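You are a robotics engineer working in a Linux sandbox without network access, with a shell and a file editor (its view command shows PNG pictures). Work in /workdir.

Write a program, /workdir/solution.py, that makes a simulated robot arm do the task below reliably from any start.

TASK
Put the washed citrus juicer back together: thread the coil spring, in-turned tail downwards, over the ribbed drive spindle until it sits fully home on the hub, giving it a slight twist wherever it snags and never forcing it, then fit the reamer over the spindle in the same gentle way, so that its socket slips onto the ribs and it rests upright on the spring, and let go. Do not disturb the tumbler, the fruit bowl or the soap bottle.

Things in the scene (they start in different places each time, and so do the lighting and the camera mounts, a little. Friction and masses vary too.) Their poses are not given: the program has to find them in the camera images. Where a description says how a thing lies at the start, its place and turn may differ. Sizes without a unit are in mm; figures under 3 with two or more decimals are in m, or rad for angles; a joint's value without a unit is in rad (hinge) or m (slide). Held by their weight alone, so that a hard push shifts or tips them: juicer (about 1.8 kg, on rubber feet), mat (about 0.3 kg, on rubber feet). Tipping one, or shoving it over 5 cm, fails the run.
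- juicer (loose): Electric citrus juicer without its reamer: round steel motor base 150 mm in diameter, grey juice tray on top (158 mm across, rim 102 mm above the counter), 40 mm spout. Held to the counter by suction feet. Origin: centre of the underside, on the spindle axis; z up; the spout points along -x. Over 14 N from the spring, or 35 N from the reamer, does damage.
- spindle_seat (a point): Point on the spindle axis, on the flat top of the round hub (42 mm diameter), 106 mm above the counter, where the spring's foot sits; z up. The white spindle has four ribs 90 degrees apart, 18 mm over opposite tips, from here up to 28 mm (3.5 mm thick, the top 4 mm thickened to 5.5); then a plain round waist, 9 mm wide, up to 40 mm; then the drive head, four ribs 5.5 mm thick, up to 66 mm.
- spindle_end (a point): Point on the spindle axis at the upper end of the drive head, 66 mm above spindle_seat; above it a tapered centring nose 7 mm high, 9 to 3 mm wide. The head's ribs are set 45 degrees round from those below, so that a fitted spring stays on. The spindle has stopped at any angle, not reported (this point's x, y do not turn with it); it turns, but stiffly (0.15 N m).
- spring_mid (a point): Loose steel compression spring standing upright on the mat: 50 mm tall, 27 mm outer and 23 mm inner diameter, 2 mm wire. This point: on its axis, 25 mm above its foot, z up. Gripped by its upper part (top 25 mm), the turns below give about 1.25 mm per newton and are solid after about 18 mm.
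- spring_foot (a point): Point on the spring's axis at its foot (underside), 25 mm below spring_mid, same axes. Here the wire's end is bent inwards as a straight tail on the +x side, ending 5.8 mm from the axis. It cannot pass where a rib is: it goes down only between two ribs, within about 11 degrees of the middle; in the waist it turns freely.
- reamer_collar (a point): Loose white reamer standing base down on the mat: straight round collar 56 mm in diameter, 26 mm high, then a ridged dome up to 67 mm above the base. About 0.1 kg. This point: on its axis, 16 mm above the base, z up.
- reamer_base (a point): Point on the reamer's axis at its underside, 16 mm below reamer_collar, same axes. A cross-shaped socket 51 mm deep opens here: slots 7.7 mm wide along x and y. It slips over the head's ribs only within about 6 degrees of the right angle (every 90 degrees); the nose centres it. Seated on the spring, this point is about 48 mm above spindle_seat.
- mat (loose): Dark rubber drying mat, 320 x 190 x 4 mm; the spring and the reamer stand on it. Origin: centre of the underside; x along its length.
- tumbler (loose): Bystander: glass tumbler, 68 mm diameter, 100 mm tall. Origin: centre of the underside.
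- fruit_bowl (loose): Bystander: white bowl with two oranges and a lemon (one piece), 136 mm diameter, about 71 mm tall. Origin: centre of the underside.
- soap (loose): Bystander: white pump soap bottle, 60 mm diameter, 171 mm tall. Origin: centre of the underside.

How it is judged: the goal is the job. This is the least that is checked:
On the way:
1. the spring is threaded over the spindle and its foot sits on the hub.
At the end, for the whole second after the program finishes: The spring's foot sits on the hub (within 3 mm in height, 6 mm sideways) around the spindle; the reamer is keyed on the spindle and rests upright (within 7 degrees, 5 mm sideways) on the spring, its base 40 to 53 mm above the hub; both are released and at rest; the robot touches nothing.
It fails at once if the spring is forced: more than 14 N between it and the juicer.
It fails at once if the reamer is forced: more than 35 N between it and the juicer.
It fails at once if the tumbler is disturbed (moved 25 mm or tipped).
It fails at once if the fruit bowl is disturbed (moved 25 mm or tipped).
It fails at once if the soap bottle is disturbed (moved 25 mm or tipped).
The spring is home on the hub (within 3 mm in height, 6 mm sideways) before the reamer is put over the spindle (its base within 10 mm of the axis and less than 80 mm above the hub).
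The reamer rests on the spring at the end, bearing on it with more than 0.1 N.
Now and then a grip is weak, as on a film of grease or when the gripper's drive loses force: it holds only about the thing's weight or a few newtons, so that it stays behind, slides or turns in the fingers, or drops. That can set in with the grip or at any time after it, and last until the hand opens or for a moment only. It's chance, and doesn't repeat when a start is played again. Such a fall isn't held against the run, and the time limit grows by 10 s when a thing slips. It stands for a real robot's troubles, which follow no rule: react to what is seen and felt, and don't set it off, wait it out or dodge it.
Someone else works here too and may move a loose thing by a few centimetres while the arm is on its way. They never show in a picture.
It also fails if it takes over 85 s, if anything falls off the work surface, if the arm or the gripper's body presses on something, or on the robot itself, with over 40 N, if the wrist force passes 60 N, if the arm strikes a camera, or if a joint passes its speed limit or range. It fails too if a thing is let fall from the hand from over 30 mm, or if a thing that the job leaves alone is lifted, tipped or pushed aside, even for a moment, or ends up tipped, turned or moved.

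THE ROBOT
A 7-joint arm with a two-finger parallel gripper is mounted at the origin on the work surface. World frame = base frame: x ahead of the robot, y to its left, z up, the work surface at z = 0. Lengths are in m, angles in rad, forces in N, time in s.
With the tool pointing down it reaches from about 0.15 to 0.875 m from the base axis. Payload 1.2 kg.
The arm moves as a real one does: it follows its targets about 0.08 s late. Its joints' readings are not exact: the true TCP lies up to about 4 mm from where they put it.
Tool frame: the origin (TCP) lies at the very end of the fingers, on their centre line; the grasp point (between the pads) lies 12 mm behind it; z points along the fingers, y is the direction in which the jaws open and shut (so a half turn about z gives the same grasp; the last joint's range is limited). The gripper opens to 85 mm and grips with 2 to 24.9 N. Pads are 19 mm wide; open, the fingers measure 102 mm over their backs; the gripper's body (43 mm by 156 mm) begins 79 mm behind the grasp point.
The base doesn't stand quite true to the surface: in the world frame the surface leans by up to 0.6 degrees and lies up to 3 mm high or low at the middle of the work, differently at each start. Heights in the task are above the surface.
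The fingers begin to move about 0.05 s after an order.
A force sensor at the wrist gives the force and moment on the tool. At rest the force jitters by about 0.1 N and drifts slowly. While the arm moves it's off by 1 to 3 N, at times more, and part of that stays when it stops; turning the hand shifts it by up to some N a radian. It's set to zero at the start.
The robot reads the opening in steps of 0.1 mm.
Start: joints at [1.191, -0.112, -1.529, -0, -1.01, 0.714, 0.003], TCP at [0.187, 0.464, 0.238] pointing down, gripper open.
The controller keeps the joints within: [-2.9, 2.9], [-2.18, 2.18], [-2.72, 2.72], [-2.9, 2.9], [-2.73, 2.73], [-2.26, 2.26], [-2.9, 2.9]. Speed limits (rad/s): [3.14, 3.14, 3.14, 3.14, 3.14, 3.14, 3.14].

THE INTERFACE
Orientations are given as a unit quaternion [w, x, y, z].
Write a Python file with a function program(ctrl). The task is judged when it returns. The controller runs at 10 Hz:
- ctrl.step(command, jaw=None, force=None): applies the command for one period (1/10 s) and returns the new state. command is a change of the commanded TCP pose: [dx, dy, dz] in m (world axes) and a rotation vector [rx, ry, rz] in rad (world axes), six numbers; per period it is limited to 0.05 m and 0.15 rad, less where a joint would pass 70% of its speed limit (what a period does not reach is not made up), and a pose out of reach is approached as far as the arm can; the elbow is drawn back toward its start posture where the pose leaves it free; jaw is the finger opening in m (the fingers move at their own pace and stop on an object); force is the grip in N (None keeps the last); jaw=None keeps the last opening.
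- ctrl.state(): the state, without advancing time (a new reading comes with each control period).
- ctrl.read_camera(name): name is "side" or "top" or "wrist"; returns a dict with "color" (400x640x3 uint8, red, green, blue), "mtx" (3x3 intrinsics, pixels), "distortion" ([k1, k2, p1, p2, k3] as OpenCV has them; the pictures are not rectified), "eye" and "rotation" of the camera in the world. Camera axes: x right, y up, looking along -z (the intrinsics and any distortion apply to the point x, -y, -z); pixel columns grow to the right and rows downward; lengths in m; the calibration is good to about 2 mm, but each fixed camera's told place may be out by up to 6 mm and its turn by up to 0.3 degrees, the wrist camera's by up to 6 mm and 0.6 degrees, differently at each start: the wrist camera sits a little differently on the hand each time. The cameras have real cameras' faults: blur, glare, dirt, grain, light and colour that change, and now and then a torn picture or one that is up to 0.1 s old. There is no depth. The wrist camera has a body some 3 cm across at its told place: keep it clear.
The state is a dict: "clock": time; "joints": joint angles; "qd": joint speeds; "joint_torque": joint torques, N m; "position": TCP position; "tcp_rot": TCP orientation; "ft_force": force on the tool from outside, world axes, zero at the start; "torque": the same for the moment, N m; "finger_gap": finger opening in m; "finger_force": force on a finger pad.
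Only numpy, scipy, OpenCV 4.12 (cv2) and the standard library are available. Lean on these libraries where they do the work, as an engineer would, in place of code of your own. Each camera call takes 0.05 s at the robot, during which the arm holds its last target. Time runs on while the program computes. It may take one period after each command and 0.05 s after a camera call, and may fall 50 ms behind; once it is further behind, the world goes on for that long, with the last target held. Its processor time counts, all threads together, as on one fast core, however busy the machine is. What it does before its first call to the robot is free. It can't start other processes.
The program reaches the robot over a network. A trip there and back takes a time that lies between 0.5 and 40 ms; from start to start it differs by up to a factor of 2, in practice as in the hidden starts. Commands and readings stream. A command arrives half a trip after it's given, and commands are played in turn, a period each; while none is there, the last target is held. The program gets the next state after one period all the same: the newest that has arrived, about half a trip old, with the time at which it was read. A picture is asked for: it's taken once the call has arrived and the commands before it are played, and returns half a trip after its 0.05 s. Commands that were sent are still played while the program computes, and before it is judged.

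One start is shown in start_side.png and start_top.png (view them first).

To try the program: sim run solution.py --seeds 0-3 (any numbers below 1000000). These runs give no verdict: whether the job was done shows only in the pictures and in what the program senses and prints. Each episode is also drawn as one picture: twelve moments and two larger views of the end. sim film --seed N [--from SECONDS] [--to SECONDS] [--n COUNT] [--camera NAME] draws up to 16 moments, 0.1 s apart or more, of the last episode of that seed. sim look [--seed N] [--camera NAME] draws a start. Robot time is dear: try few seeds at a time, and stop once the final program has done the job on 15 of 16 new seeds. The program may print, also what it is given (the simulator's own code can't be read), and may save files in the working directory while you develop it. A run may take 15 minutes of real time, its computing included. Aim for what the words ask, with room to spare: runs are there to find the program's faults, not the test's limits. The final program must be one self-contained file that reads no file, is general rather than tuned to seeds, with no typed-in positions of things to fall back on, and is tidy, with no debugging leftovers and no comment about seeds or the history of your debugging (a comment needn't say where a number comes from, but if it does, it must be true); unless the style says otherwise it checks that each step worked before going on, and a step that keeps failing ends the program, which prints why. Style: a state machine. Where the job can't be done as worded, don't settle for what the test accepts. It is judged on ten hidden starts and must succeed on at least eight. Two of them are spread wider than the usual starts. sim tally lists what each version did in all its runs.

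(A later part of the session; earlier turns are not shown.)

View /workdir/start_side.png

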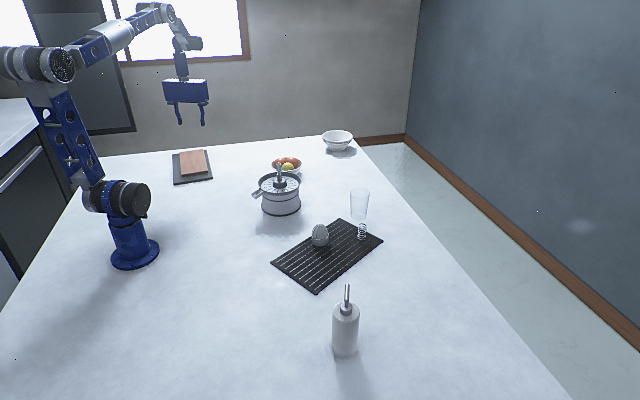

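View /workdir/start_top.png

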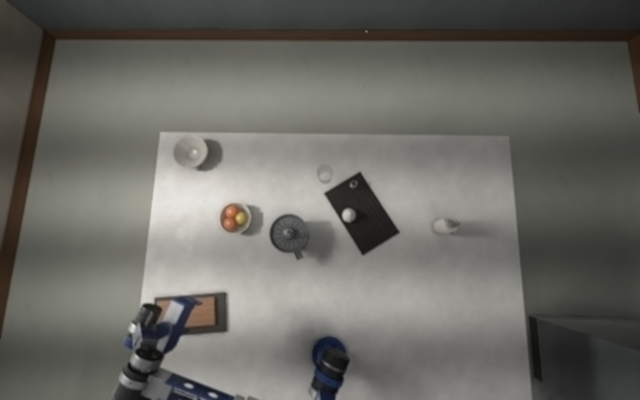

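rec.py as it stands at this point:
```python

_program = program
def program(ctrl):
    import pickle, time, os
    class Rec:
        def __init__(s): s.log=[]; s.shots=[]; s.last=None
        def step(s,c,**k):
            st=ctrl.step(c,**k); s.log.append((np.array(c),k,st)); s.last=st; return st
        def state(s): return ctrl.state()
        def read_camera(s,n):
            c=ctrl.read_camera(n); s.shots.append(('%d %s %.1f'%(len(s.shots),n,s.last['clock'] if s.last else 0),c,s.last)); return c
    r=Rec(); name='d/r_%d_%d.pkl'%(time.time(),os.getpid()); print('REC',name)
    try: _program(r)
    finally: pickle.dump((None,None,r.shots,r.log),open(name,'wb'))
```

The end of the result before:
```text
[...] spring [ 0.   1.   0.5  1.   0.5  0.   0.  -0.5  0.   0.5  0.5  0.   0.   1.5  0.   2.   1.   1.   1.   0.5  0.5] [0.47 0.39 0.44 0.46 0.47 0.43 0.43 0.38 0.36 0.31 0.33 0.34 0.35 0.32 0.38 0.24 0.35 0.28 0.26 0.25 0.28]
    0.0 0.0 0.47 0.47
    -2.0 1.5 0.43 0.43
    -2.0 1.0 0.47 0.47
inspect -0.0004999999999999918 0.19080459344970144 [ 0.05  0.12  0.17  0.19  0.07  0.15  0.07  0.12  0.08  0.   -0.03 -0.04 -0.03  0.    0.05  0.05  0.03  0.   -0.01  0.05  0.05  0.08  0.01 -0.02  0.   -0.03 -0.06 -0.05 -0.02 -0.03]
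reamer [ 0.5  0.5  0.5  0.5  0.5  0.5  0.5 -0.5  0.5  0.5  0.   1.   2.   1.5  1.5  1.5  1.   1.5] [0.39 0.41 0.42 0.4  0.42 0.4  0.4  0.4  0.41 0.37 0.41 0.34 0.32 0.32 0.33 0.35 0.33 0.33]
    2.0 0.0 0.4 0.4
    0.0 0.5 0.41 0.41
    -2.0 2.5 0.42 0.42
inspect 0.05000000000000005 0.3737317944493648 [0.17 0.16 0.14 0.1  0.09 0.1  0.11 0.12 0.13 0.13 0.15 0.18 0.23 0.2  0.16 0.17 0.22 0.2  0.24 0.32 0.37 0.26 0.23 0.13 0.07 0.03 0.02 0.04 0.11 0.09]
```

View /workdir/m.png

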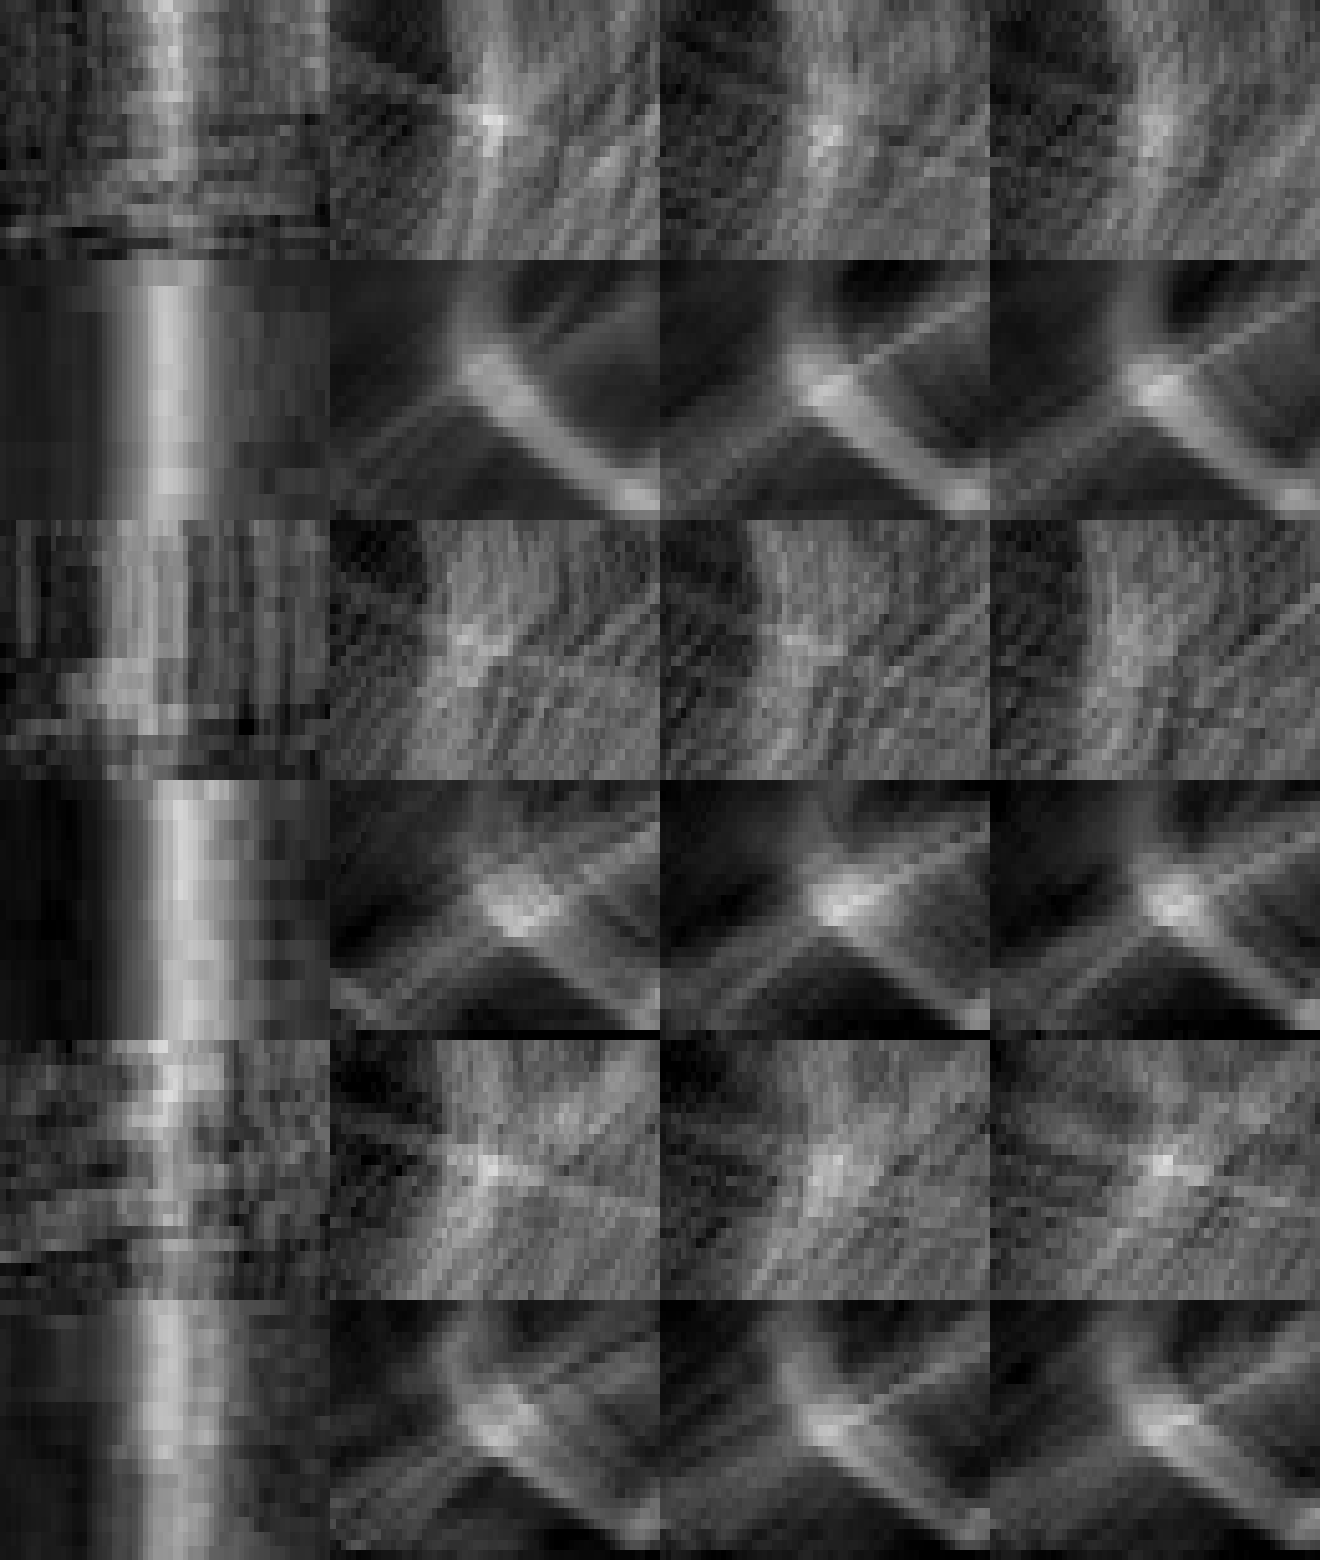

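```bash
cd /workdir; cp solution.py v1.py; cat > solution.py <<'E'
"""Put the citrus juicer back together: the spring over the spindle, then the reamer on top.

The top camera gives the rough places of the juicer and the mat. The dark slots in the juice tray
then serve as a target to calibrate the wrist camera, which does all the fine measuring. Each part is
lowered over the spindle by feel and twisted under a light load wherever it snags, while the wrist
camera watches for a juicer that is moved and for a part that slips in the fingers.

Lengths are in m, angles in rad, forces in N. Places are in the work frame: the world frame, levelled
to the counter. A part's place is that of the centre of its underside.
"""
import copy
from collections import Counter
from dataclasses import dataclass

import cv2
import numpy as np
from scipy import optimize
from scipy.spatial.transform import Rotation

cv2.setNumThreads(1)

UP = np.array([0.0, 0.0, 1.0])

MAT_SIZE, MAT_TOP = np.array([0.320, 0.190]), 0.004
RIM_RADIUS, RIM_HEIGHT = 0.079, 0.102
SLOTS, SLOT_RADIUS, SLOT_LENGTH, SLOT_WIDTH, SLOT_HEIGHT = 16, 0.0452, 0.026, 0.0028, 0.0868
SEAT_HEIGHT = 0.106
LOWER_RIBS_TOP, HEAD_TOP, NOSE_TOP = 0.028, 0.066, 0.073  # above the seat

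OPEN = 0.085
CAMERA = np.array([-0.083, -0.019, 0.0])  # the wrist camera's sideways place in the tool frame
PADS = np.array([0.0, 0.0, -0.010])       # what a slipping part turns about, in the tool frame
TRAVEL = 0.205                            # height that clears everything on the counter
YAW_RANGE = 2.2                           # of the hand, either way from the arm's own heading

TOUCH, PRESS, TOO_HARD = 1.2, 4.0, 8.0    # loads on a part: felt, kept while twisting, backed off from
TWIST_TORQUE = 0.06                       # N m
TRIES = 4


# ---------------------------------------------------------------- geometry

def turn(axis, angle):
    return Rotation.from_euler(axis, angle).as_matrix()


def matrix(quat):
    return Rotation.from_quat(quat, scalar_first=True).as_matrix()


def hand(yaw, lean=0.0):
    """Tool pointing down, its camera toward `yaw`, tilted so that a part leaning in it stands upright."""
    return turn("z", yaw) @ np.diag([-1.0, 1.0, -1.0]) @ turn("y", -lean)


def span(half, cell):
    n = round(half / cell)
    return np.arange(-n, n + 1) * cell


def grid(xs, ys, z=0.0):
    x, y = np.meshgrid(xs, ys, indexing="ij")
    return np.dstack([x, y, np.full_like(x, z)])


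def circle(radius, z, n=48):
    angles = np.arange(n) * 2 * np.pi / n
    return np.c_[radius * np.cos(angles), radius * np.sin(angles), np.full(n, z)]


def at_height(point, z):
    return np.array([point[0], point[1], z])


def azimuth(point):
    return np.arctan2(point[1], point[0])


def apart(a, b):
    """Horizontal distance."""
    return np.linalg.norm((a - b)[..., :2], axis=-1)


# ---------------------------------------------------------------- the parts

def hoop(radius, z, weight=1.0, near_side=False, n=48):
    """Marks on a circular edge. A row holds point, edge direction, weight and 'only the near side shows'."""
    return np.c_[circle(radius, z, n), np.cross(UP, circle(1.0, 0.0, n)), np.full((n, 2), [weight, near_side])]


def star(radius, z, slope, weight, n=36):
    """Marks on edges that run outward from the axis."""
    return np.c_[circle(radius, z, n), circle(1.0, -slope, n), np.full((n, 2), [weight, False])]


def revolved(*profile):
    return np.vstack([circle(radius, z) for radius, z in profile])


@dataclass(eq=False)
class Part:
    name: str
    height: float
    gap: float          # finger opening when it is held
    opening: float      # finger opening to go round it
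    grip_height: float  # of the fingertips above its underside
    grip_force: float
    snags: tuple        # heights above the seat where it can catch on the ribs, highest first
    home: float         # height above the seat where it ends up
    feed: float         # descent per period while threading
    give: float         # m per N of part and arm together
    body: np.ndarray    # points whose hull is its silhouette
    bore: np.ndarray    # rim of the hole seen from above, if any
    marks: np.ndarray   # its edges; negative weights mark where there must be none


SPRING = Part(
    "spring", height=0.050, gap=0.0255, opening=0.050, grip_height=0.029, grip_force=14.0,
    snags=(HEAD_TOP, LOWER_RIBS_TOP), home=0.0, feed=0.002, give=0.0015,
    body=revolved((0.0135, 0.001), (0.0135, 0.049)), bore=circle(0.0115, 0.049),
    marks=np.vstack([hoop(0.0133, 0.049), hoop(0.0115, 0.049), hoop(0.0133, 0.001, 1.0, True),
                     hoop(0.0133, 0.056, -0.4), hoop(0.0115, 0.056, -0.4), hoop(0.0133, -0.005, -0.5, True)]))
REAMER = Part(
    "reamer", height=0.067, gap=0.055, opening=OPEN, grip_height=0.009, grip_force=20.0,
    snags=(HEAD_TOP,), home=0.048, feed=0.001, give=0.0004,
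    body=revolved((0.028, 0.0), (0.028, 0.026), (0.0248, 0.036), (0.0209, 0.046), (0.0162, 0.054),
                  (0.0115, 0.061), (0.002, 0.067)), bore=None,
    marks=np.vstack([hoop(0.0277, 0.0, 1.5, True), hoop(0.0275, 0.026, 1.5, True),
                     star(0.004, 0.0655, 0.5, 0.6), star(0.007, 0.064, 0.7, 0.6)]))


# ---------------------------------------------------------------- pictures

def read(image, pixels):
    pixels = pixels.astype(np.float32)
    return cv2.remap(image, pixels[..., 0], pixels[..., 1], cv2.INTER_LINEAR, borderMode=cv2.BORDER_REPLICATE)


class View:
    """A picture and the pose (in OpenCV's axes) of the camera that took it."""

    def __init__(self, shot):
        self.color = shot["color"]
        self.gray = cv2.cvtColor(self.color, cv2.COLOR_RGB2GRAY).astype(np.float32)
        self.mtx, self.distortion = np.array(shot["mtx"], float), shot["distortion"]
        self.eye = np.array(shot["eye"], float)
        self.rot = matrix(shot["rotation"]) @ np.diag([1.0, -1.0, -1.0])
        self.logs = {}

    def changed(self, mount=np.zeros(6), rot=np.eye(3), shift=0.0):
        """The view with the camera's mount corrected (in its own axes), then put in another frame."""
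        view = copy.copy(self)
        view.eye = rot @ (self.eye + self.rot @ mount[:3]) + shift
        view.rot = rot @ self.rot @ Rotation.from_rotvec(mount[3:]).as_matrix()
        return view

    def project(self, points):
        """Pixels of an array of points (cv2.projectPoints also builds a Jacobian, too slow for whole grids)."""
        p = (points - self.eye) @ self.rot
        xy = p[..., :2] / np.maximum(p[..., 2:], 1e-3)
        r2 = np.minimum(xy[..., :1] ** 2 + xy[..., 1:] ** 2, 2.0)
        k1, k2, _, _, k3 = self.distortion
        return xy * (1 + r2 * (k1 + r2 * (k2 + r2 * k3))) * self.mtx.diagonal()[:2] + self.mtx[:2, 2]

    def sample(self, points, image=None):
        return read(self.gray if image is None else image, self.project(points))

    def log(self, blur):
        if blur not in self.logs:
            self.logs[blur] = np.log(cv2.GaussianBlur(self.gray, (0, 0), blur) + 20)
        return self.logs[blur]


def best_point(score, points):
    _, best, _, (j, i) = cv2.minMaxLoc(score)
    return best, points[i, j]


def peak(score):
    """Height of a map's highest point and its place from the map's middle, to a fraction of a cell."""
    _, best, _, (j, i) = cv2.minMaxLoc(score)
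    place = np.array([i, j]) - (np.array(score.shape) - 1) / 2
    if 0 < i < score.shape[0] - 1 and 0 < j < score.shape[1] - 1:
        for axis, (a, b) in enumerate((score[[i - 1, i + 1], j], score[i, [j - 1, j + 1]])):
            place[axis] += 0.5 * (a - b) / min(a + b - 2 * best, -1e-9)
    return best, place


def workspace(cell, z):
    return grid(np.arange(0.15, 0.9, cell), span(0.6, cell), z)


def find_mat(view, points, angles):
    """Score, centre and angle of the best dark rectangle of the mat's size on a grid of points."""
    cell = points[1, 0, 0] - points[0, 0, 0]
    value = view.sample(points, view.color).max(axis=2)
    small = cv2.resize(value, None, fx=0.25, fy=0.25, interpolation=cv2.INTER_AREA)
    counter = cv2.morphologyEx(small, cv2.MORPH_CLOSE, np.ones((round(0.095 / cell),) * 2))
    counter = cv2.resize(cv2.GaussianBlur(counter, (0, 0), 2), value.shape[::-1]).astype(np.float32)
    dark = np.clip(1 - value / (counter + 1), 0, 1)
    offsets = grid(span(0.21, cell), span(0.21, cell))
    found = []
    for angle in angles:
        outside = beyond_mat(offsets, 0.0, angle)
        inner = outside < 0
        border, outer = inner & (outside > -0.015), ~inner & (outside < 0.015)
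        kernel = 0.5 * inner / inner.sum() + 0.5 * border / border.sum() - outer / outer.sum()
        found.append((*best_point(cv2.filter2D(dark, -1, kernel), points), angle))
    return max(found, key=lambda f: f[0])


def beyond_mat(points, centre, angle):
    """How far points lie outside the mat (negative: inside)."""
    return (np.abs((points - centre) @ turn("z", angle))[..., :2] - MAT_SIZE / 2).max(axis=-1)


def find_juicer(view):
    """Score and rough place of the tray: a round edge with spokes inside it."""
    cell = 0.003
    points = workspace(cell, RIM_HEIGHT)
    log = np.log(view.sample(points) + 10)
    gradient = (cv2.Sobel(log, -1, 0, 1) + 1j * cv2.Sobel(log, -1, 1, 0)) / 8
    lines = (gradient / (np.abs(gradient) + 0.01)) ** 2
    offsets = grid(span(0.09, cell), span(0.09, cell)) @ [1, 1j, 0]
    ring = np.abs(np.abs(offsets) - RIM_RADIUS) < 0.004
    spokes = np.abs(np.abs(offsets) - SLOT_RADIUS) < SLOT_LENGTH / 2
    kernel = (ring / ring.sum() - spokes / spokes.sum()) * np.exp(2j * np.angle(offsets))
    return best_point(cv2.filter2D(lines.real, -1, kernel.real) + cv2.filter2D(lines.imag, -1, kernel.imag), points)


def find_slots(view, near):
    """Rough centre of the tray's ring of slots, and the angle and middle pixel of each slot in plain sight."""
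    cell = 0.001
    points = at_height(near, SLOT_HEIGHT) + grid(span(0.13, cell), span(0.13, cell))
    log = cv2.GaussianBlur(np.log(view.sample(points) + 10), (0, 0), 0.8)
    lines = np.minimum(cv2.morphologyEx(log, cv2.MORPH_BLACKHAT, np.ones((7, 7))), 0.3)
    offsets = grid(span(0.06, cell), span(0.06, cell)) @ [1, 1j, 0]
    wave = (np.abs(np.abs(offsets) - SLOT_RADIUS) < SLOT_LENGTH / 2) * np.exp(1j * SLOTS * np.angle(offsets))
    response = cv2.filter2D(lines, -1, wave.real) + 1j * cv2.filter2D(lines, -1, wave.imag)
    _, _, _, (j, i) = cv2.minMaxLoc(np.abs(response))
    centre, phase = points[i, j], np.angle(response[i, j]) / SLOTS

    cell = 0.0005
    shape = np.abs(grid(span(SLOT_LENGTH / 2 + 0.003, cell), span(0.0035, cell)))
    template = (shape[..., 0] > SLOT_LENGTH / 2) | (shape[..., 1] > SLOT_WIDTH / 2)
    template = cv2.GaussianBlur(template.astype(np.float32), (0, 0), 1.2)
    patch = grid(SLOT_RADIUS + span(SLOT_LENGTH / 2 + 0.007, cell), span(0.0065, cell))
    angles, pixels = [], []
    for angle in phase + np.arange(SLOTS) * 2 * np.pi / SLOTS:
        rot = turn("z", angle)
        log = np.log(view.sample(centre + patch @ rot.T) + 10)
        score, place = peak(cv2.matchTemplate(log, template, cv2.TM_CCOEFF_NORMED))
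        if score > 0.75:
            angles.append(angle)
            pixels.append(view.project(centre + rot @ [SLOT_RADIUS + place[0] * cell, place[1] * cell, 0]))
    return centre, np.array(angles), np.array(pixels)


def slot_errors(view, angles, pixels, centre, phase, tilt=np.eye(3)):
    pitch = 2 * np.pi / SLOTS
    angles = phase + np.round((angles - phase) / pitch) * pitch
    model = SLOT_RADIUS * np.c_[np.cos(angles), np.sin(angles), np.zeros_like(angles)]
    return (view.project(centre + model @ tilt.T) - pixels).ravel()


def robust_fit(errors, start):
    return optimize.least_squares(errors, start, loss="soft_l1", f_scale=0.3, x_scale=0.001, max_nfev=20)


def find_seat(view, near):
    """The spindle's seat, or None if too few slots are seen."""
    centre, angles, pixels = find_slots(view, near)
    if len(angles) < 4:
        return None
    fit = robust_fit(lambda x: np.append(slot_errors(view, angles, pixels, x[:3], x[3]), 300 * (x[2] - SLOT_HEIGHT)),
                     np.r_[centre, angles[0]])
    return fit.x[:3] + UP * (SEAT_HEIGHT - SLOT_HEIGHT) if np.median(np.abs(fit.fun)) < 1.5 else None


def fit_mount(sightings, centre):
    """Camera mount error, tray centre, tray tilt and pixel error from the slots seen at several yaws."""
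    def tilt(x):
        return Rotation.from_rotvec([x[9], x[10], 0]).as_matrix()

    def errors(x):
        slots = [slot_errors(view.changed(x[:6]), angles, pixels, x[6:9], x[11], tilt(x))
                 for view, angles, pixels in sightings]
        return np.concatenate(slots + [70 * x[:3], 35 * x[3:6], 25 * x[9:11]])

    fit = robust_fit(errors, np.r_[np.zeros(6), centre, 0, 0, sightings[0][1][0]])
    return fit.x[:6], fit.x[6:9], tilt(fit.x), np.percentile(np.abs(fit.fun), 80)


def fingertip_depths(view, gap):
    """Where along the tool's z the blue fingers seem to end, in a view given in the tool frame."""
    zs = span(0.010, 0.00025)
    depths = []
    for side in (-1, 1):
        points = np.array([[[-0.0098, side * (gap / 2 + y), z] for y in (0.0045, 0.0053, 0.0061)] for z in zs])
        red, _, blue = view.sample(points, view.color).mean(axis=1).T
        drop = np.convolve((blue - red) / (blue + red + 10), np.sign(span(10, 1)) / 10, "valid")
        if drop.min() < -0.06:
            depths.append(zs[10 + drop.argmin()])
    return depths


def outline(view, points, n):
    """Evenly spaced points on a convex body's silhouette, and their outward normals in the picture."""
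    pixels = view.project(points)
    hull = cv2.convexHull(pixels.astype(np.float32), returnPoints=False).ravel()
    hull = np.append(hull, hull[0])
    length = np.r_[0, np.cumsum(np.linalg.norm(np.diff(pixels[hull], axis=0), axis=1))]
    even = np.linspace(0, length[-1], n, endpoint=False)
    edge = np.column_stack([np.interp(even, length, points[hull, k]) for k in range(3)])
    pixels = view.project(edge)
    along = np.roll(pixels, -1, axis=0) - np.roll(pixels, 1, axis=0)
    return edge, along[:, ::-1] * [1, -1] / np.linalg.norm(along, axis=1, keepdims=True)


def silhouette_score(view, part, base, shifts, reach):
    """For each shift, how well an upright part stands out bright against the dark mat (up to 1)."""
    edge, normals = outline(view, base + part.body, 72)
    if part.bore is not None:
        rim, outward = outline(view, base + part.bore, 36)
        edge, normals = np.vstack([edge, rim]), np.vstack([normals, -outward])
    pixels, log = view.project(edge + shifts[:, None]), view.log(reach / 2)
    return np.tanh((read(log, pixels - reach * normals) - read(log, pixels + reach * normals)) / 0.5).mean(axis=1)


def marks_score(view, part, base, shifts, reach=1.3, rot=np.eye(3)):
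    """For each shift, how well the part's edges are there, against any background (about 0.4 if they are)."""
    marks = part.marks
    outward = circle(1.0, 0.0, 1) * 0 + marks[:, :3] * [1, 1, 0]
    sight = (view.eye - base) @ rot * [1, 1, 0]
    facing = outward @ sight > 0.2 * np.linalg.norm(outward, axis=1) * np.linalg.norm(sight)
    marks = marks[facing | (marks[:, 7] == 0)]
    points = base + marks[:, :3] @ rot.T
    along = view.project(points + 0.001 * marks[:, 3:6] @ rot.T) - view.project(points)
    along *= reach / np.linalg.norm(along, axis=1, keepdims=True)
    pixels, log = view.project(points + shifts[:, None]), view.log(reach / 2)
    across, lengthwise = (np.tanh(np.abs(read(log, pixels + step) - read(log, pixels - step)) / 0.15)
                          for step in (along[:, ::-1] * [1, -1], along))
    return (across - lengthwise) @ marks[:, 6] / marks[:, 6].clip(0).sum()


# Stages of a search: half width, half height, cell, edge reach in pixels.
WIDE = [(0.046, 0, 0.002, 2.5), (0.005, 0, 0.001, 1.5), (0.0015, 0, 0.00025, 1.2)]
STEREO = [(0.002, 0.006, 0.001, 1.5), (0.00075, 0.0015, 0.00025, 1.2)]


def fit_part(views, part, base, stages, scorer=silhouette_score):
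    """Score and place of an upright part near `base`."""
    for half, half_z, cell, reach in stages:
        shifts = np.stack(np.meshgrid(span(half, cell), span(half, cell), span(half_z, cell)), -1).reshape(-1, 3)
        score = np.mean([scorer(view, part, base, shifts, reach) for view in views], axis=0)
        base = base + shifts[score.argmax()]
    return score.max(), base


def spot_on_mat(view, mat, angle):
    """Score and place of each part: the reamer is the brightest patch, the spring has edges across the grooves."""
    cell = 0.0015
    points = mat + grid(*(span(size / 2 - 0.008, cell) for size in MAT_SIZE)) @ turn("z", angle).T
    log = view.sample(points, view.log(0.8))
    _, dome = best_point(cv2.GaussianBlur(log, (0, 0), 0.015 / cell), points)
    edges = np.minimum(np.abs(cv2.Sobel(log, -1, 0, 1)) / 8, 0.1) * (apart(points, dome) > 0.048)
    _, coil = best_point(cv2.GaussianBlur(edges, (0, 0), 0.009 / cell, borderType=cv2.BORDER_CONSTANT), points)
    spots = {}
    for part, seen in ((SPRING, coil), (REAMER, dome)):
        middle = seen + (view.eye - seen) * part.height / 2 / (view.eye - seen)[2]
        spots[part] = fit_part([view], part, at_height(middle, MAT_TOP), WIDE)
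    return spots


def find_slip(view, part, tip, lean, swings):
    """The part's new (tip, lean) if a view in the tool frame shows that it has slid or turned, else None."""
    slides = span(0.024, 0.0005)
    bases = [PADS + turn("y", swing) @ (tip - PADS) for swing in swings]
    score = np.array([marks_score(view, part, base, np.outer(slides, UP), rot=turn("y", lean + swing) @ hand(0.0))
                      for base, swing in zip(bases, swings)])
    unmoved = score[np.abs(swings) < 0.08][:, np.abs(slides) < 0.003].max()
    i, j = np.unravel_index(score.argmax(), score.shape)
    if score[i, j] < max(unmoved + 0.08, 0.24):
        return None
    return bases[i] + UP * slides[j], lean + swings[i]


# ---------------------------------------------------------------- the robot

class Robot:
    """Steers `tip`, a point fixed in the tool frame, to the target `pos`, `yaw` in the work frame."""

    def __init__(self, ctrl):
        self.ctrl, self.state = ctrl, ctrl.state()
        self.mount, self.level, self.shift = np.zeros(6), np.eye(3), np.zeros(3)
        self.tip, self.lean = np.zeros(3), 0.0
        self.sent_pos, self.sent_rot = self.tcp, self.rot
        self.misses, self.bias = [], np.zeros(6)
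        self.pos, self.yaw = self.tcp, azimuth(-self.rot[:, 0])

    @property
    def rot(self):
        return self.level @ matrix(self.state["tcp_rot"])

    @property
    def tcp(self):
        return self.level @ self.state["position"] + self.shift

    @property
    def where(self):
        return self.tcp + self.rot @ self.tip

    @property
    def load(self):
        return self.state["ft_force"][2]

    @property
    def torque(self):
        return self.state["torque"][2]

    @property
    def gap(self):
        return self.state["finger_gap"]

    def set_frame(self, mount, level, shift):
        self.pos = level @ self.level.T @ (self.pos - self.shift) + shift
        self.mount, self.level, self.shift = mount, level, shift

    def set_tip(self, tip):
        """Steer another point from now on, without moving."""
        self.pos = self.pos + hand(self.yaw, self.lean) @ (tip - self.tip)
        self.tip = tip

    def step(self, **jaw):
        rot = hand(self.yaw, self.lean)
        pos = self.level.T @ (self.pos - rot @ self.tip - self.shift) - self.bias[:3]
        rot = self.level.T @ rot @ Rotation.from_rotvec(-self.bias[3:]).as_matrix()
        command = np.r_[pos - self.sent_pos, Rotation.from_matrix(rot @ self.sent_rot.T).as_rotvec()]
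        self.state = self.ctrl.step(command, **jaw)
        self.sent_pos, self.sent_rot = pos, rot

    def wait(self, periods, **jaw):
        for _ in range(periods):
            self.step(**jaw)

    def move(self, pos, yaw=None, lean=None, speed=0.3, stop=None, **jaw):
        """Move smoothly in a straight line. Returns False if `stop()` cut the move short."""
        start = np.r_[self.pos, self.yaw, self.lean]
        change = np.r_[pos, self.yaw if yaw is None else yaw, self.lean if lean is None else lean] - start
        distance, angle = np.linalg.norm(change[:3]), np.hypot(change[3], 2 * change[4])
        periods = int(np.ceil(10 * max(1.5 * distance / speed, 1.5 * angle / 1.35, np.sqrt(6 * distance), 0.1)))
        for u in np.arange(1, periods + 1) / periods:
            now = start + change * u * u * (3 - 2 * u)
            self.pos, self.yaw, self.lean = now[:3], now[3], now[4]
            self.step(**jaw)
            if stop and stop():
                return False
        return True

    def travel(self, pos, yaw, **how):
        """Rise clear of everything, then move."""
        if self.pos[2] < TRAVEL - 0.005 and not self.move(at_height(self.pos, TRAVEL), **how):
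            return False
        return self.move(pos, yaw, **how)

    def settle(self):
        """Come to rest in free space, and learn by how much the summed commands differ from the readings."""
        self.wait(2)
        for _ in range(5):
            before = self.tcp
            self.step()
            if np.linalg.norm(self.tcp - before) < 0.0004:
                break
        twist = Rotation.from_matrix(self.sent_rot.T @ matrix(self.state["tcp_rot"])).as_rotvec()
        self.misses.append(np.r_[self.state["position"] - self.sent_pos, twist])
        self.bias = np.median(self.misses[-7:], axis=0)

    def snap(self, name="wrist"):
        mount = self.mount if name == "wrist" else np.zeros(6)
        return View(self.ctrl.read_camera(name)).changed(mount, self.level, self.shift)

    def look(self):
        self.settle()
        return self.snap()

    def in_hand(self, view):
        """A wrist view in the tool frame, whatever the arm did while it was taken."""
        return view.changed(rot=self.rot.T, shift=-self.rot.T @ self.tcp)


# ---------------------------------------------------------------- the job

class Failure(Exception):
    pass


class Job:
    """The state machine. Each state is a method that returns the next one."""

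    def __init__(self, ctrl):
        self.robot = Robot(ctrl)
        self.part = SPRING
        self.seat = self.mat = self.mat_angle = None
        self.places = {}
        self.direction = 1.0
        self.setbacks = Counter()

    def run(self):
        state = self.survey
        while state:
            self.say(state.__name__)
            state = state()

    def say(self, text):
        print(f"{self.robot.state['clock']:5.1f} s  {self.part.name}: {text}")

    def setback(self, why, state):
        """Go on with `state`, unless the same thing has gone wrong too often."""
        self.setbacks[self.part, why] += 1
        if self.setbacks[self.part, why] >= TRIES:
            raise Failure(f"{self.part.name}: {why}, {TRIES} times")
        self.say(why)
        return state

    def empty_handed(self):
        return abs(self.robot.gap - self.part.gap) > 0.004

    def slip(self, view, swing=0.42):
        robot = self.robot
        return find_slip(robot.in_hand(view), self.part, robot.tip, robot.lean, span(swing, 0.035))

    def pick_yaw(self, base):
        """The yaw that keeps the hand and its camera most over the mat and away from the other things."""
        body = grid(span(0.022, 0.022), span(0.078, 0.026)).reshape(-1, 3)
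        footprint = np.vstack([body, CAMERA + circle(0.02, 0.0, 6)])

        def cost(yaw):
            points = base + footprint @ hand(yaw).T
            overhang = max(0, beyond_mat(points, self.mat, self.mat_angle).max())
            crowding = max(0, RIM_RADIUS + 0.03 - apart(points, self.seat).min())
            return overhang + 3 * crowding + 0.004 * abs(yaw - self.robot.yaw)

        return min(azimuth(base) + span(2.0, 0.1), key=cost)

    # States.

    def survey(self):
        """Find the mat and the juicer roughly, from above."""
        view = self.robot.snap("top")
        self.robot.snap("side")
        mat_score, self.mat, self.mat_angle = find_mat(view, workspace(0.005, MAT_TOP), span(np.pi / 2, 0.07))
        juicer_score, self.seat = find_juicer(view)
        if mat_score < 0.2 or juicer_score < 0.3:
            self.robot.wait(3)
            return self.setback("the mat or the juicer is not to be seen", self.survey)
        return self.calibrate

    def calibrate(self):
        """See the tray from three sides to find the camera's true mount and the counter's height and tilt."""
        robot, centre = self.robot, self.seat
        heading = azimuth(centre)
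        side = 1.0 if robot.yaw > heading - 0.6 else -1.0
        sightings, hand_views = [], []
        for offset, height in ((1.2, 0.25), (0.0, 0.21), (-1.2, 0.21)):
            robot.move(at_height(centre, height), heading + side * offset)
            view = robot.look()
            centre, angles, pixels = find_slots(view, centre)
            if len(angles) < 6:
                robot.move(turn("z", side * 0.9) @ robot.pos, robot.yaw + side * 0.9)
                return self.setback("the tray's slots are not to be seen", self.survey)
            sightings.append((view, angles, pixels))
            hand_views.append(robot.in_hand(view))
        mount, self.seat, tilt, error = fit_mount(sightings, centre)
        if error > 0.8:
            self.seat = centre
            return self.setback("the views of the tray disagree", self.calibrate)
        depths = [depth for view in hand_views for depth in fingertip_depths(view.changed(mount), robot.gap)]
        rise = np.median(depths) if depths else 0.0
        mount[:3] -= hand_views[0].rot.T @ UP * rise
        centre = self.seat + UP * rise
        robot.set_frame(mount, tilt.T, at_height(centre, SLOT_HEIGHT) - tilt.T @ centre)
        self.seat = at_height(centre, SEAT_HEIGHT)
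        return self.find

    def find(self):
        """Look at the whole mat for the parts."""
        robot = self.robot
        robot.travel(at_height(self.mat, 0.26), self.mat_angle, jaw=OPEN)
        view = robot.look()
        points = self.mat + grid(span(0.25, 0.004), span(0.25, 0.004))
        _, self.mat, self.mat_angle = find_mat(view, points, self.mat_angle + span(0.28, 0.035))
        spots = spot_on_mat(view, self.mat, self.mat_angle)
        self.places.update({part: place for part, (_, place) in spots.items()})
        if spots[self.part][0] < 0.3:
            return self.setback("it is not standing on the mat", self.find)
        return self.approach

    def approach(self):
        """Measure the part from straight above, then again from just over it."""
        robot, part = self.robot, self.part
        base = at_height(self.places[part], MAT_TOP)
        yaw = self.pick_yaw(base)
        over = base - hand(yaw) @ CAMERA
        robot.travel(at_height(over * min(1.0, 0.75 / apart(over, 0.0)), TRAVEL), yaw, jaw=OPEN)
        above = robot.look()
        score, base = fit_part([above], part, base, WIDE)
        if score < 0.35:
            return self.setback("it is not where it was", self.find)
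        robot.move(at_height(base, TRAVEL - 0.01))
        robot.move(at_height(base, part.height + 0.018))
        close = robot.look()
        score, self.places[part] = fit_part([close], part, base, WIDE)
        if apart(self.places[part], base) > 0.005:
            return self.setback("it has moved", self.approach)
        _, self.places[part] = fit_part([above, close], part, base, STEREO)
        return self.grasp

    def grasp(self):
        """Go down round the part, grip it and see that it comes up with the hand."""
        robot, part, base = self.robot, self.part, self.places[self.part]
        zero = robot.load
        if not robot.move(base + UP * part.grip_height, speed=0.1, stop=lambda: robot.load - zero > 6, jaw=part.opening):
            return self.setback("the hand met something on the way down", self.approach)
        robot.settle()
        robot.wait(4, jaw=0.0, force=part.grip_force)
        if self.empty_handed():
            robot.wait(4, jaw=part.opening)
            return self.setback("the fingers missed it", self.approach)
        robot.set_tip(robot.rot.T @ (base - robot.tcp) * [1, 0, 1])
        robot.move(robot.pos + UP * 0.010)
        if self.slip(robot.look(), swing=0.0) or self.empty_handed():
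            robot.move(base)
            robot.wait(4, jaw=part.opening)
            robot.set_tip(np.zeros(3))
            return self.setback("it stayed behind", self.approach)
        return self.carry

    def carry(self):
        """Bring the part over the spindle, with room left for twisting."""
        robot, heading = self.robot, azimuth(self.seat)
        self.direction = 1.0 if robot.yaw < heading else -1.0
        if not robot.travel(at_height(self.seat, TRAVEL), heading - 1.2 * self.direction, stop=self.empty_handed):
            return self.setback("it fell", self.search)
        return self.align

    def align(self):
        """Measure the spindle and the part in the hand, and put one just over the other."""
        robot = self.robot
        view = robot.look()
        if self.empty_handed():
            return self.setback("it fell", self.search)
        seat = find_seat(view, self.seat)
        if seat is None:
            robot.move(at_height(self.seat, TRAVEL + 0.02), robot.yaw + 0.3 * self.direction)
            return self.setback("the tray is not to be seen", self.align)
        moved, self.seat = apart(seat, robot.where) > 0.010, seat
        slip = self.slip(view)
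        if slip:
            robot.set_tip(slip[0])
            robot.move(at_height(seat, TRAVEL), lean=slip[1])
            return self.setback("it has shifted in the fingers", self.align)
        if moved:
            robot.move(at_height(seat, TRAVEL))
            return self.setback("the juicer has moved", self.align)
        robot.move(seat + UP * (NOSE_TOP + 0.003), speed=0.06)
        robot.settle()
        return self.thread

    def thread(self):
        """Lower the part until it is home, twisting it under a light load wherever it snags."""
        robot, part = self.robot, self.part
        zero, zero_torque = robot.load, robot.torque
        load, snag = 0.0, None
        for period in range(300):
            if self.empty_handed():
                return self.setback("it slid out of the fingers", self.regrip)
            if period % 4 == 3:
                trouble = self.watch()
                if trouble:
                    return trouble
            last_load, load = load, robot.load - zero
            height = robot.where[2] - self.seat[2]
            touching = load > 2 * TOUCH or min(load, last_load) > TOUCH
            if load > TOO_HARD and part is SPRING or load > 2 * TOO_HARD:
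                return self.setback("it jams", self.back_off)
            if snag and load < 0.45 * snag.load:
                snag = None
            if snag:
                if not snag.twist(robot, part, load, robot.torque - zero_torque, self):
                    return self.setback("twisting does not free it", self.regrip)
            elif touching and height < part.home + 0.004:
                return self.release
            elif touching and any(-0.008 < height - top < 0.005 for top in part.snags):
                snag, zero_torque = Snag(robot, load), robot.torque
            elif load > PRESS:
                return self.setback("it jams", self.back_off)
            elif height < part.home - 0.007:
                return self.setback("it does not come to rest", self.regrip)
            else:
                free = all(not -0.009 < height - top < 0.006 for top in part.snags + (part.home,))
                zero += 0.15 * np.clip(load, -TOUCH, TOUCH) * free
                robot.pos = robot.pos - UP * (0.002 if free else part.feed)
            robot.step()
        return self.setback("threading takes too long", self.regrip)

    def watch(self):
        """One look while threading. Returns the state that deals with what it shows, if anything."""
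        view = self.robot.snap()
        seat = find_seat(view, self.seat)
        if seat is not None and apart(seat, self.seat) > 0.006:
            self.seat = at_height(seat, self.seat[2])
            return self.setback("the juicer has moved", self.back_off)
        slip = self.slip(view, swing=0.0)
        if slip and self.slip(self.robot.snap(), swing=0.0):
            self.robot.set_tip(slip[0])
            return self.setback("it slides in the fingers", self.regrip)
        return None

    def back_off(self):
        """Take the load off: right off the spindle if the part is not caught on it yet."""
        robot = self.robot
        if robot.where[2] - self.seat[2] > HEAD_TOP - 0.020:
            robot.move(at_height(robot.pos, TRAVEL - 0.01), speed=0.1)
            robot.move(at_height(self.seat, TRAVEL - 0.01), azimuth(self.seat) - 1.2 * self.direction)
            return self.align
        robot.move(at_height(self.seat, robot.where[2] + 0.004))
        robot.wait(3)
        seat = find_seat(robot.snap(), self.seat)
        if seat is not None:
            self.seat = seat
            robot.move(at_height(seat, robot.pos[2]))
            robot.wait(2)
        return self.thread

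    def regrip(self):
        """Let the part rest on the spindle between loose fingers, and grip it afresh where it is."""
        robot, part = self.robot, self.part
        height = robot.where[2] - self.seat[2]
        rests = [rest for rest in part.snags + (part.home,) if rest < height + 0.015]
        robot.move(at_height(self.seat, self.seat[2] + max(rests[0], height)))
        robot.wait(2, jaw=part.gap + 0.004)
        robot.set_tip(UP * part.grip_height)
        for rest in rests:
            robot.move(self.seat + UP * rest, lean=0.0, speed=0.1, jaw=part.gap + 0.006)
            robot.wait(1)
            if part is REAMER and abs(self.reamer_height(robot.snap()) - rest) > 0.009:
                continue
            robot.wait(3, jaw=0.0, force=part.grip_force)
            if not self.empty_handed():
                robot.move(robot.pos + UP * 0.002)
                robot.wait(2)
                return self.thread
            robot.wait(3, jaw=part.gap + 0.006)
        return self.setback("it fell", self.search)

    def reamer_height(self, view):
        """Height above the seat of a reamer on the spindle's axis (infinite if there is none)."""
        heights = np.arange(0.035, 0.080, 0.0005)
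        score = marks_score(view, REAMER, self.seat, np.outer(heights, UP))
        return heights[score.argmax()] if score.max() > 0.22 else np.inf

    def release(self):
        """Unload the part, let go, and rise clear."""
        robot, part = self.robot, self.part
        robot.move(at_height(self.seat, self.seat[2] + part.home + 0.001))
        robot.wait(1)
        robot.wait(4, jaw=part.opening)
        robot.set_tip(np.zeros(3))
        robot.move(self.seat + UP * max(TRAVEL - SEAT_HEIGHT, part.home + part.height + 0.015), lean=0.0, speed=0.15)
        if part is SPRING:
            robot.look()
            self.part = REAMER
            return self.approach
        return self.inspect

    def inspect(self):
        """See that the reamer has stayed down on the spring."""
        robot = self.robot
        height = self.reamer_height(robot.look())
        if abs(height - REAMER.home) < 0.009:
            self.say("the juicer is together")
            return None
        if np.isinf(height):
            robot.move(robot.pos + UP * 0.005, robot.yaw - 0.5 * self.direction)
            return self.setback("it is not to be seen on the spindle", self.inspect)
        robot.set_tip(UP * REAMER.grip_height)
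        robot.move(self.seat + UP * HEAD_TOP, speed=0.1)
        return self.setback("it sits too high", self.regrip)

    def search(self):
        robot = self.robot
        robot.set_tip(np.zeros(3))
        robot.move(at_height(robot.pos, max(robot.pos[2], TRAVEL)), lean=0.0, jaw=OPEN)
        robot.look()
        return self.find


class Snag:
    """A twist under light load, until the part finds the way between the ribs."""

    def __init__(self, robot, load):
        self.load = min(load, PRESS)
        self.lowest = robot.pos[2] - 0.002
        self.swept = 0.0

    def twist(self, robot, part, load, torque, job):
        """Twist on for one period. Returns False once a full rib spacing has been tried in vain."""
        if abs(robot.yaw - azimuth(job.seat) + 0.1 * job.direction) > YAW_RANGE or torque * job.direction < -TWIST_TORQUE:
            job.direction, self.swept = -job.direction, self.swept - 0.8
        self.load += 0.3 * (min(load, PRESS) - self.load)
        robot.pos = at_height(robot.pos, max(self.lowest, robot.pos[2] + 0.3 * part.give * (load - PRESS)))
        robot.yaw += 0.048 * job.direction
        self.swept += 0.048
        return self.swept < 2.0


def program(ctrl):
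    try:
        Job(ctrl).run()
    except Failure as failure:
        print(f"Giving up. {failure}")
E
sed -i 's/outward = circle(1.0, 0.0, 1) \* 0 + marks/outward = marks/; s/np.sign(span(10, 1)) \/ 10, "valid")/-np.sign(span(10, 1)) \/ 10, "valid")/' solution.py
python3 - <<'E'
import numpy as np
b=np.r_[np.ones(30),np.zeros(30)]
print(np.convolve(b,np.r_[-np.ones(10),0,np.ones(10)]/10,'valid').max(), np.convolve(b,-np.sign(np.arange(-10,11))/10,'valid').min())
E
cat > rec.py <<'E'

_program = program
_sf = Robot.set_frame
def _set_frame(self, m, l, s):
    print('CAL', m.tolist(), l.tolist(), s.tolist()); _sf(self, m, l, s)
Robot.set_frame = _set_frame
_fp = fit_part
def fit_part(views, part, base, stages, *a, **k):
    r = _fp(views, part, base, stages, *a, **k); print('      fit', part.name, len(views), round(float(r[0]), 2), (r[1] * 1000).round(1)); return r
_fs = find_slip
def find_slip(view, part, tip, *a):
    r = _fs(view, part, tip, *a)
    if r: print('      slip', ((r[0] - tip) * 1000).round(1), round(np.degrees(r[1])))
    return r
FAULT = None
_say = Job.say
NOW = {}
def say(self, t):
    NOW.update(job=self, text=t, t=self.robot.state['clock']); _say(self, t)
Job.say = say
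def program(ctrl):
    import pickle, time, os
    class Rec:
        def __init__(s): s.log=[]; s.shots=[]; s.last=ctrl.state()
        def step(s,c,**k):
            if FAULT: k = FAULT(s, k)
            st=ctrl.step(c,**k); j=NOW['job']; r=j.robot
            s.log.append((np.array(c),k,st,NOW['text'],r.level@st['position']+r.shift+r.rot@r.tip-j.seat,r.pos-j.seat,r.yaw)); s.last=st; return st
        def state(s): return ctrl.state()
        def read_camera(s,n):
            c=ctrl.read_camera(n); s.shots.append(('%d %s %.1f %s'%(len(s.shots),n,s.last['clock'],NOW['text']),c,s.last)); return c
    r=Rec(); name='d/r_%d_%d.pkl'%(time.time(),os.getpid()); print('REC',name)
    try: _program(r)
    finally: pickle.dump((None,None,r.shots,r.log),open(name,'wb'))
E
cat > brief.sh <<'E'
grep -v -e CAL -e 'drawn' $1 | awk '/^ +[0-9.]+ s  [a-z]+: [a-z_]+$/ {printf "%s@%s ", $4, $1; next} /fit /{printf "[%s %s] ", $4, ($3==2? $NF:""); next} {print ""; print}' | grep -v '^$' | grep -v printed
E
cat solution.py rec.py > dev.py; sim run dev.py --seeds 5-10 > out_b.txt; bash brief.sh out_b.txt
```

```text
1.0 -1.0
seed 5: ran (52.83 s)
  peaks (forces smoothed over 0.04 s; joint_speed as a share of its limit): {'wrist_N': 4.57, 'joint_speed': 0.5}
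    REC d/r_1799215976_19062.pkl
survey@0.0 calibrate@0.0 find@8.8 [0.67 ] [0.93 ] approach@11.4 [0.85 ] [0.67 ] [0.74 ]] grasp@15.2 carry@17.4 align@20.9 thread@22.6 release@31.1 approach@32.9 [0.91 ] [0.71 ] [0.91 ]] grasp@37.0 carry@39.7 align@42.8 thread@44.6 release@49.8 inspect@51.2 
     51.5 s  reamer: the juicer is together
seed 6: ran (47.74 s, 0.2 s of it while the program computed)
  peaks (forces smoothed over 0.04 s; joint_speed as a share of its limit): {'wrist_N': 5.2, 'joint_speed': 0.48}
    REC d/r_1799215976_19063.pkl
survey@0.0 calibrate@0.0 find@6.9 [0.75 ] [0.68 ] approach@9.7 [0.88 ] [0.7 ] [0.79 3.3]] grasp@13.5 carry@15.7 align@19.1 thread@20.6 release@26.2 approach@28.0 [0.87 ] [0.42 ] [0.66 ]] grasp@32.3 carry@35.2 align@38.3 thread@39.6 release@44.5 inspect@46.1 
     46.4 s  reamer: the juicer is together
seed 7: ran (46.76 s, 0.15 s of it while the program computed)
  peaks (forces smoothed over 0.04 s; joint_speed as a share of its limit): {'wrist_N': 3.06, 'joint_speed': 0.51}
    REC d/r_1799215976_19064.pkl
survey@0.0 calibrate@0.0 find@7.5 [0.67 ] [0.85 ] approach@9.7 [0.83 ] [0.6 ] [0.71 5.5]] grasp@13.3 carry@15.5 align@18.0 thread@19.6 release@24.4 approach@26.2 [0.84 ] [0.62 ] [0.76 ]] grasp@31.2 carry@34.0 align@36.9 thread@38.4 release@43.6 inspect@45.1 
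     45.4 s  reamer: the juicer is together
seed 8: ran (49.22 s)
  peaks (forces smoothed over 0.04 s; joint_speed as a share of its limit): {'wrist_N': 5.5, 'joint_speed': 0.41}
    REC d/r_1799215976_19065.pkl
survey@0.0 calibrate@0.0 find@6.2 [0.69 ] [0.89 ] approach@9.0 [0.88 ] [0.75 ] [0.81 3.3]] grasp@12.5 carry@14.7 align@18.4 thread@19.8 release@26.8 approach@28.5 [0.9 ] [0.72 ] [0.81 5.5]] grasp@33.0 carry@35.8 align@39.3 thread@40.6 release@46.2 inspect@47.6 
     47.9 s  reamer: the juicer is together
seed 9: ran (54.15 s, 0.18 s of it while the program computed)
  peaks (forces smoothed over 0.04 s; joint_speed as a share of its limit): {'wrist_N': 7.11, 'joint_speed': 0.48}
    REC d/r_1799216060_27748.pkl
survey@0.0 calibrate@0.0 find@8.2 [0.52 ] [0.82 ] approach@10.9 [0.82 ] [0.31 ] [0.57 8.2]] grasp@14.8 carry@16.9 align@20.9 thread@22.1 release@26.8 approach@28.4 [0.84 ] [0.62 ] [0.74 6.2]] grasp@33.5 carry@36.1 align@39.6 thread@40.9 
     46.5 s  reamer: twisting does not free it
regrip@46.5 
     47.7 s  reamer: it fell
search@47.7 find@48.5 [0.1 ] [0.16 ] 
     51.3 s  reamer: it is not standing on the mat
find@51.3 [0.05 ] [0.16 ] 
     51.8 s  reamer: it is not standing on the mat
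find@51.8 [0.05 ] [0.16 ] 
     52.2 s  reamer: it is not standing on the mat
find@52.2 [0.03 ] [0.16 ] 
    Giving up. reamer: it is not standing on the mat, 4 times
seed 10: ran (45.79 s, 0.16 s of it while the program computed)
  peaks (forces smoothed over 0.04 s; joint_speed as a share of its limit): {'wrist_N': 6.81, 'joint_speed': 0.48}
    REC d/r_1799216063_28119.pkl
survey@0.0 calibrate@0.0 find@7.1 [0.75 ] [0.89 ] approach@9.7 [0.9 ] [0.66 ] [0.8 1.5]] grasp@13.5 carry@15.8 align@19.1 thread@20.6 release@26.4 approach@28.2 [0.94 ] [0.76 ] [0.86 ]] grasp@32.5 carry@35.4 align@38.5 thread@39.7 release@42.6 inspect@44.1 
     44.4 s  reamer: the juicer is together
6 run
```

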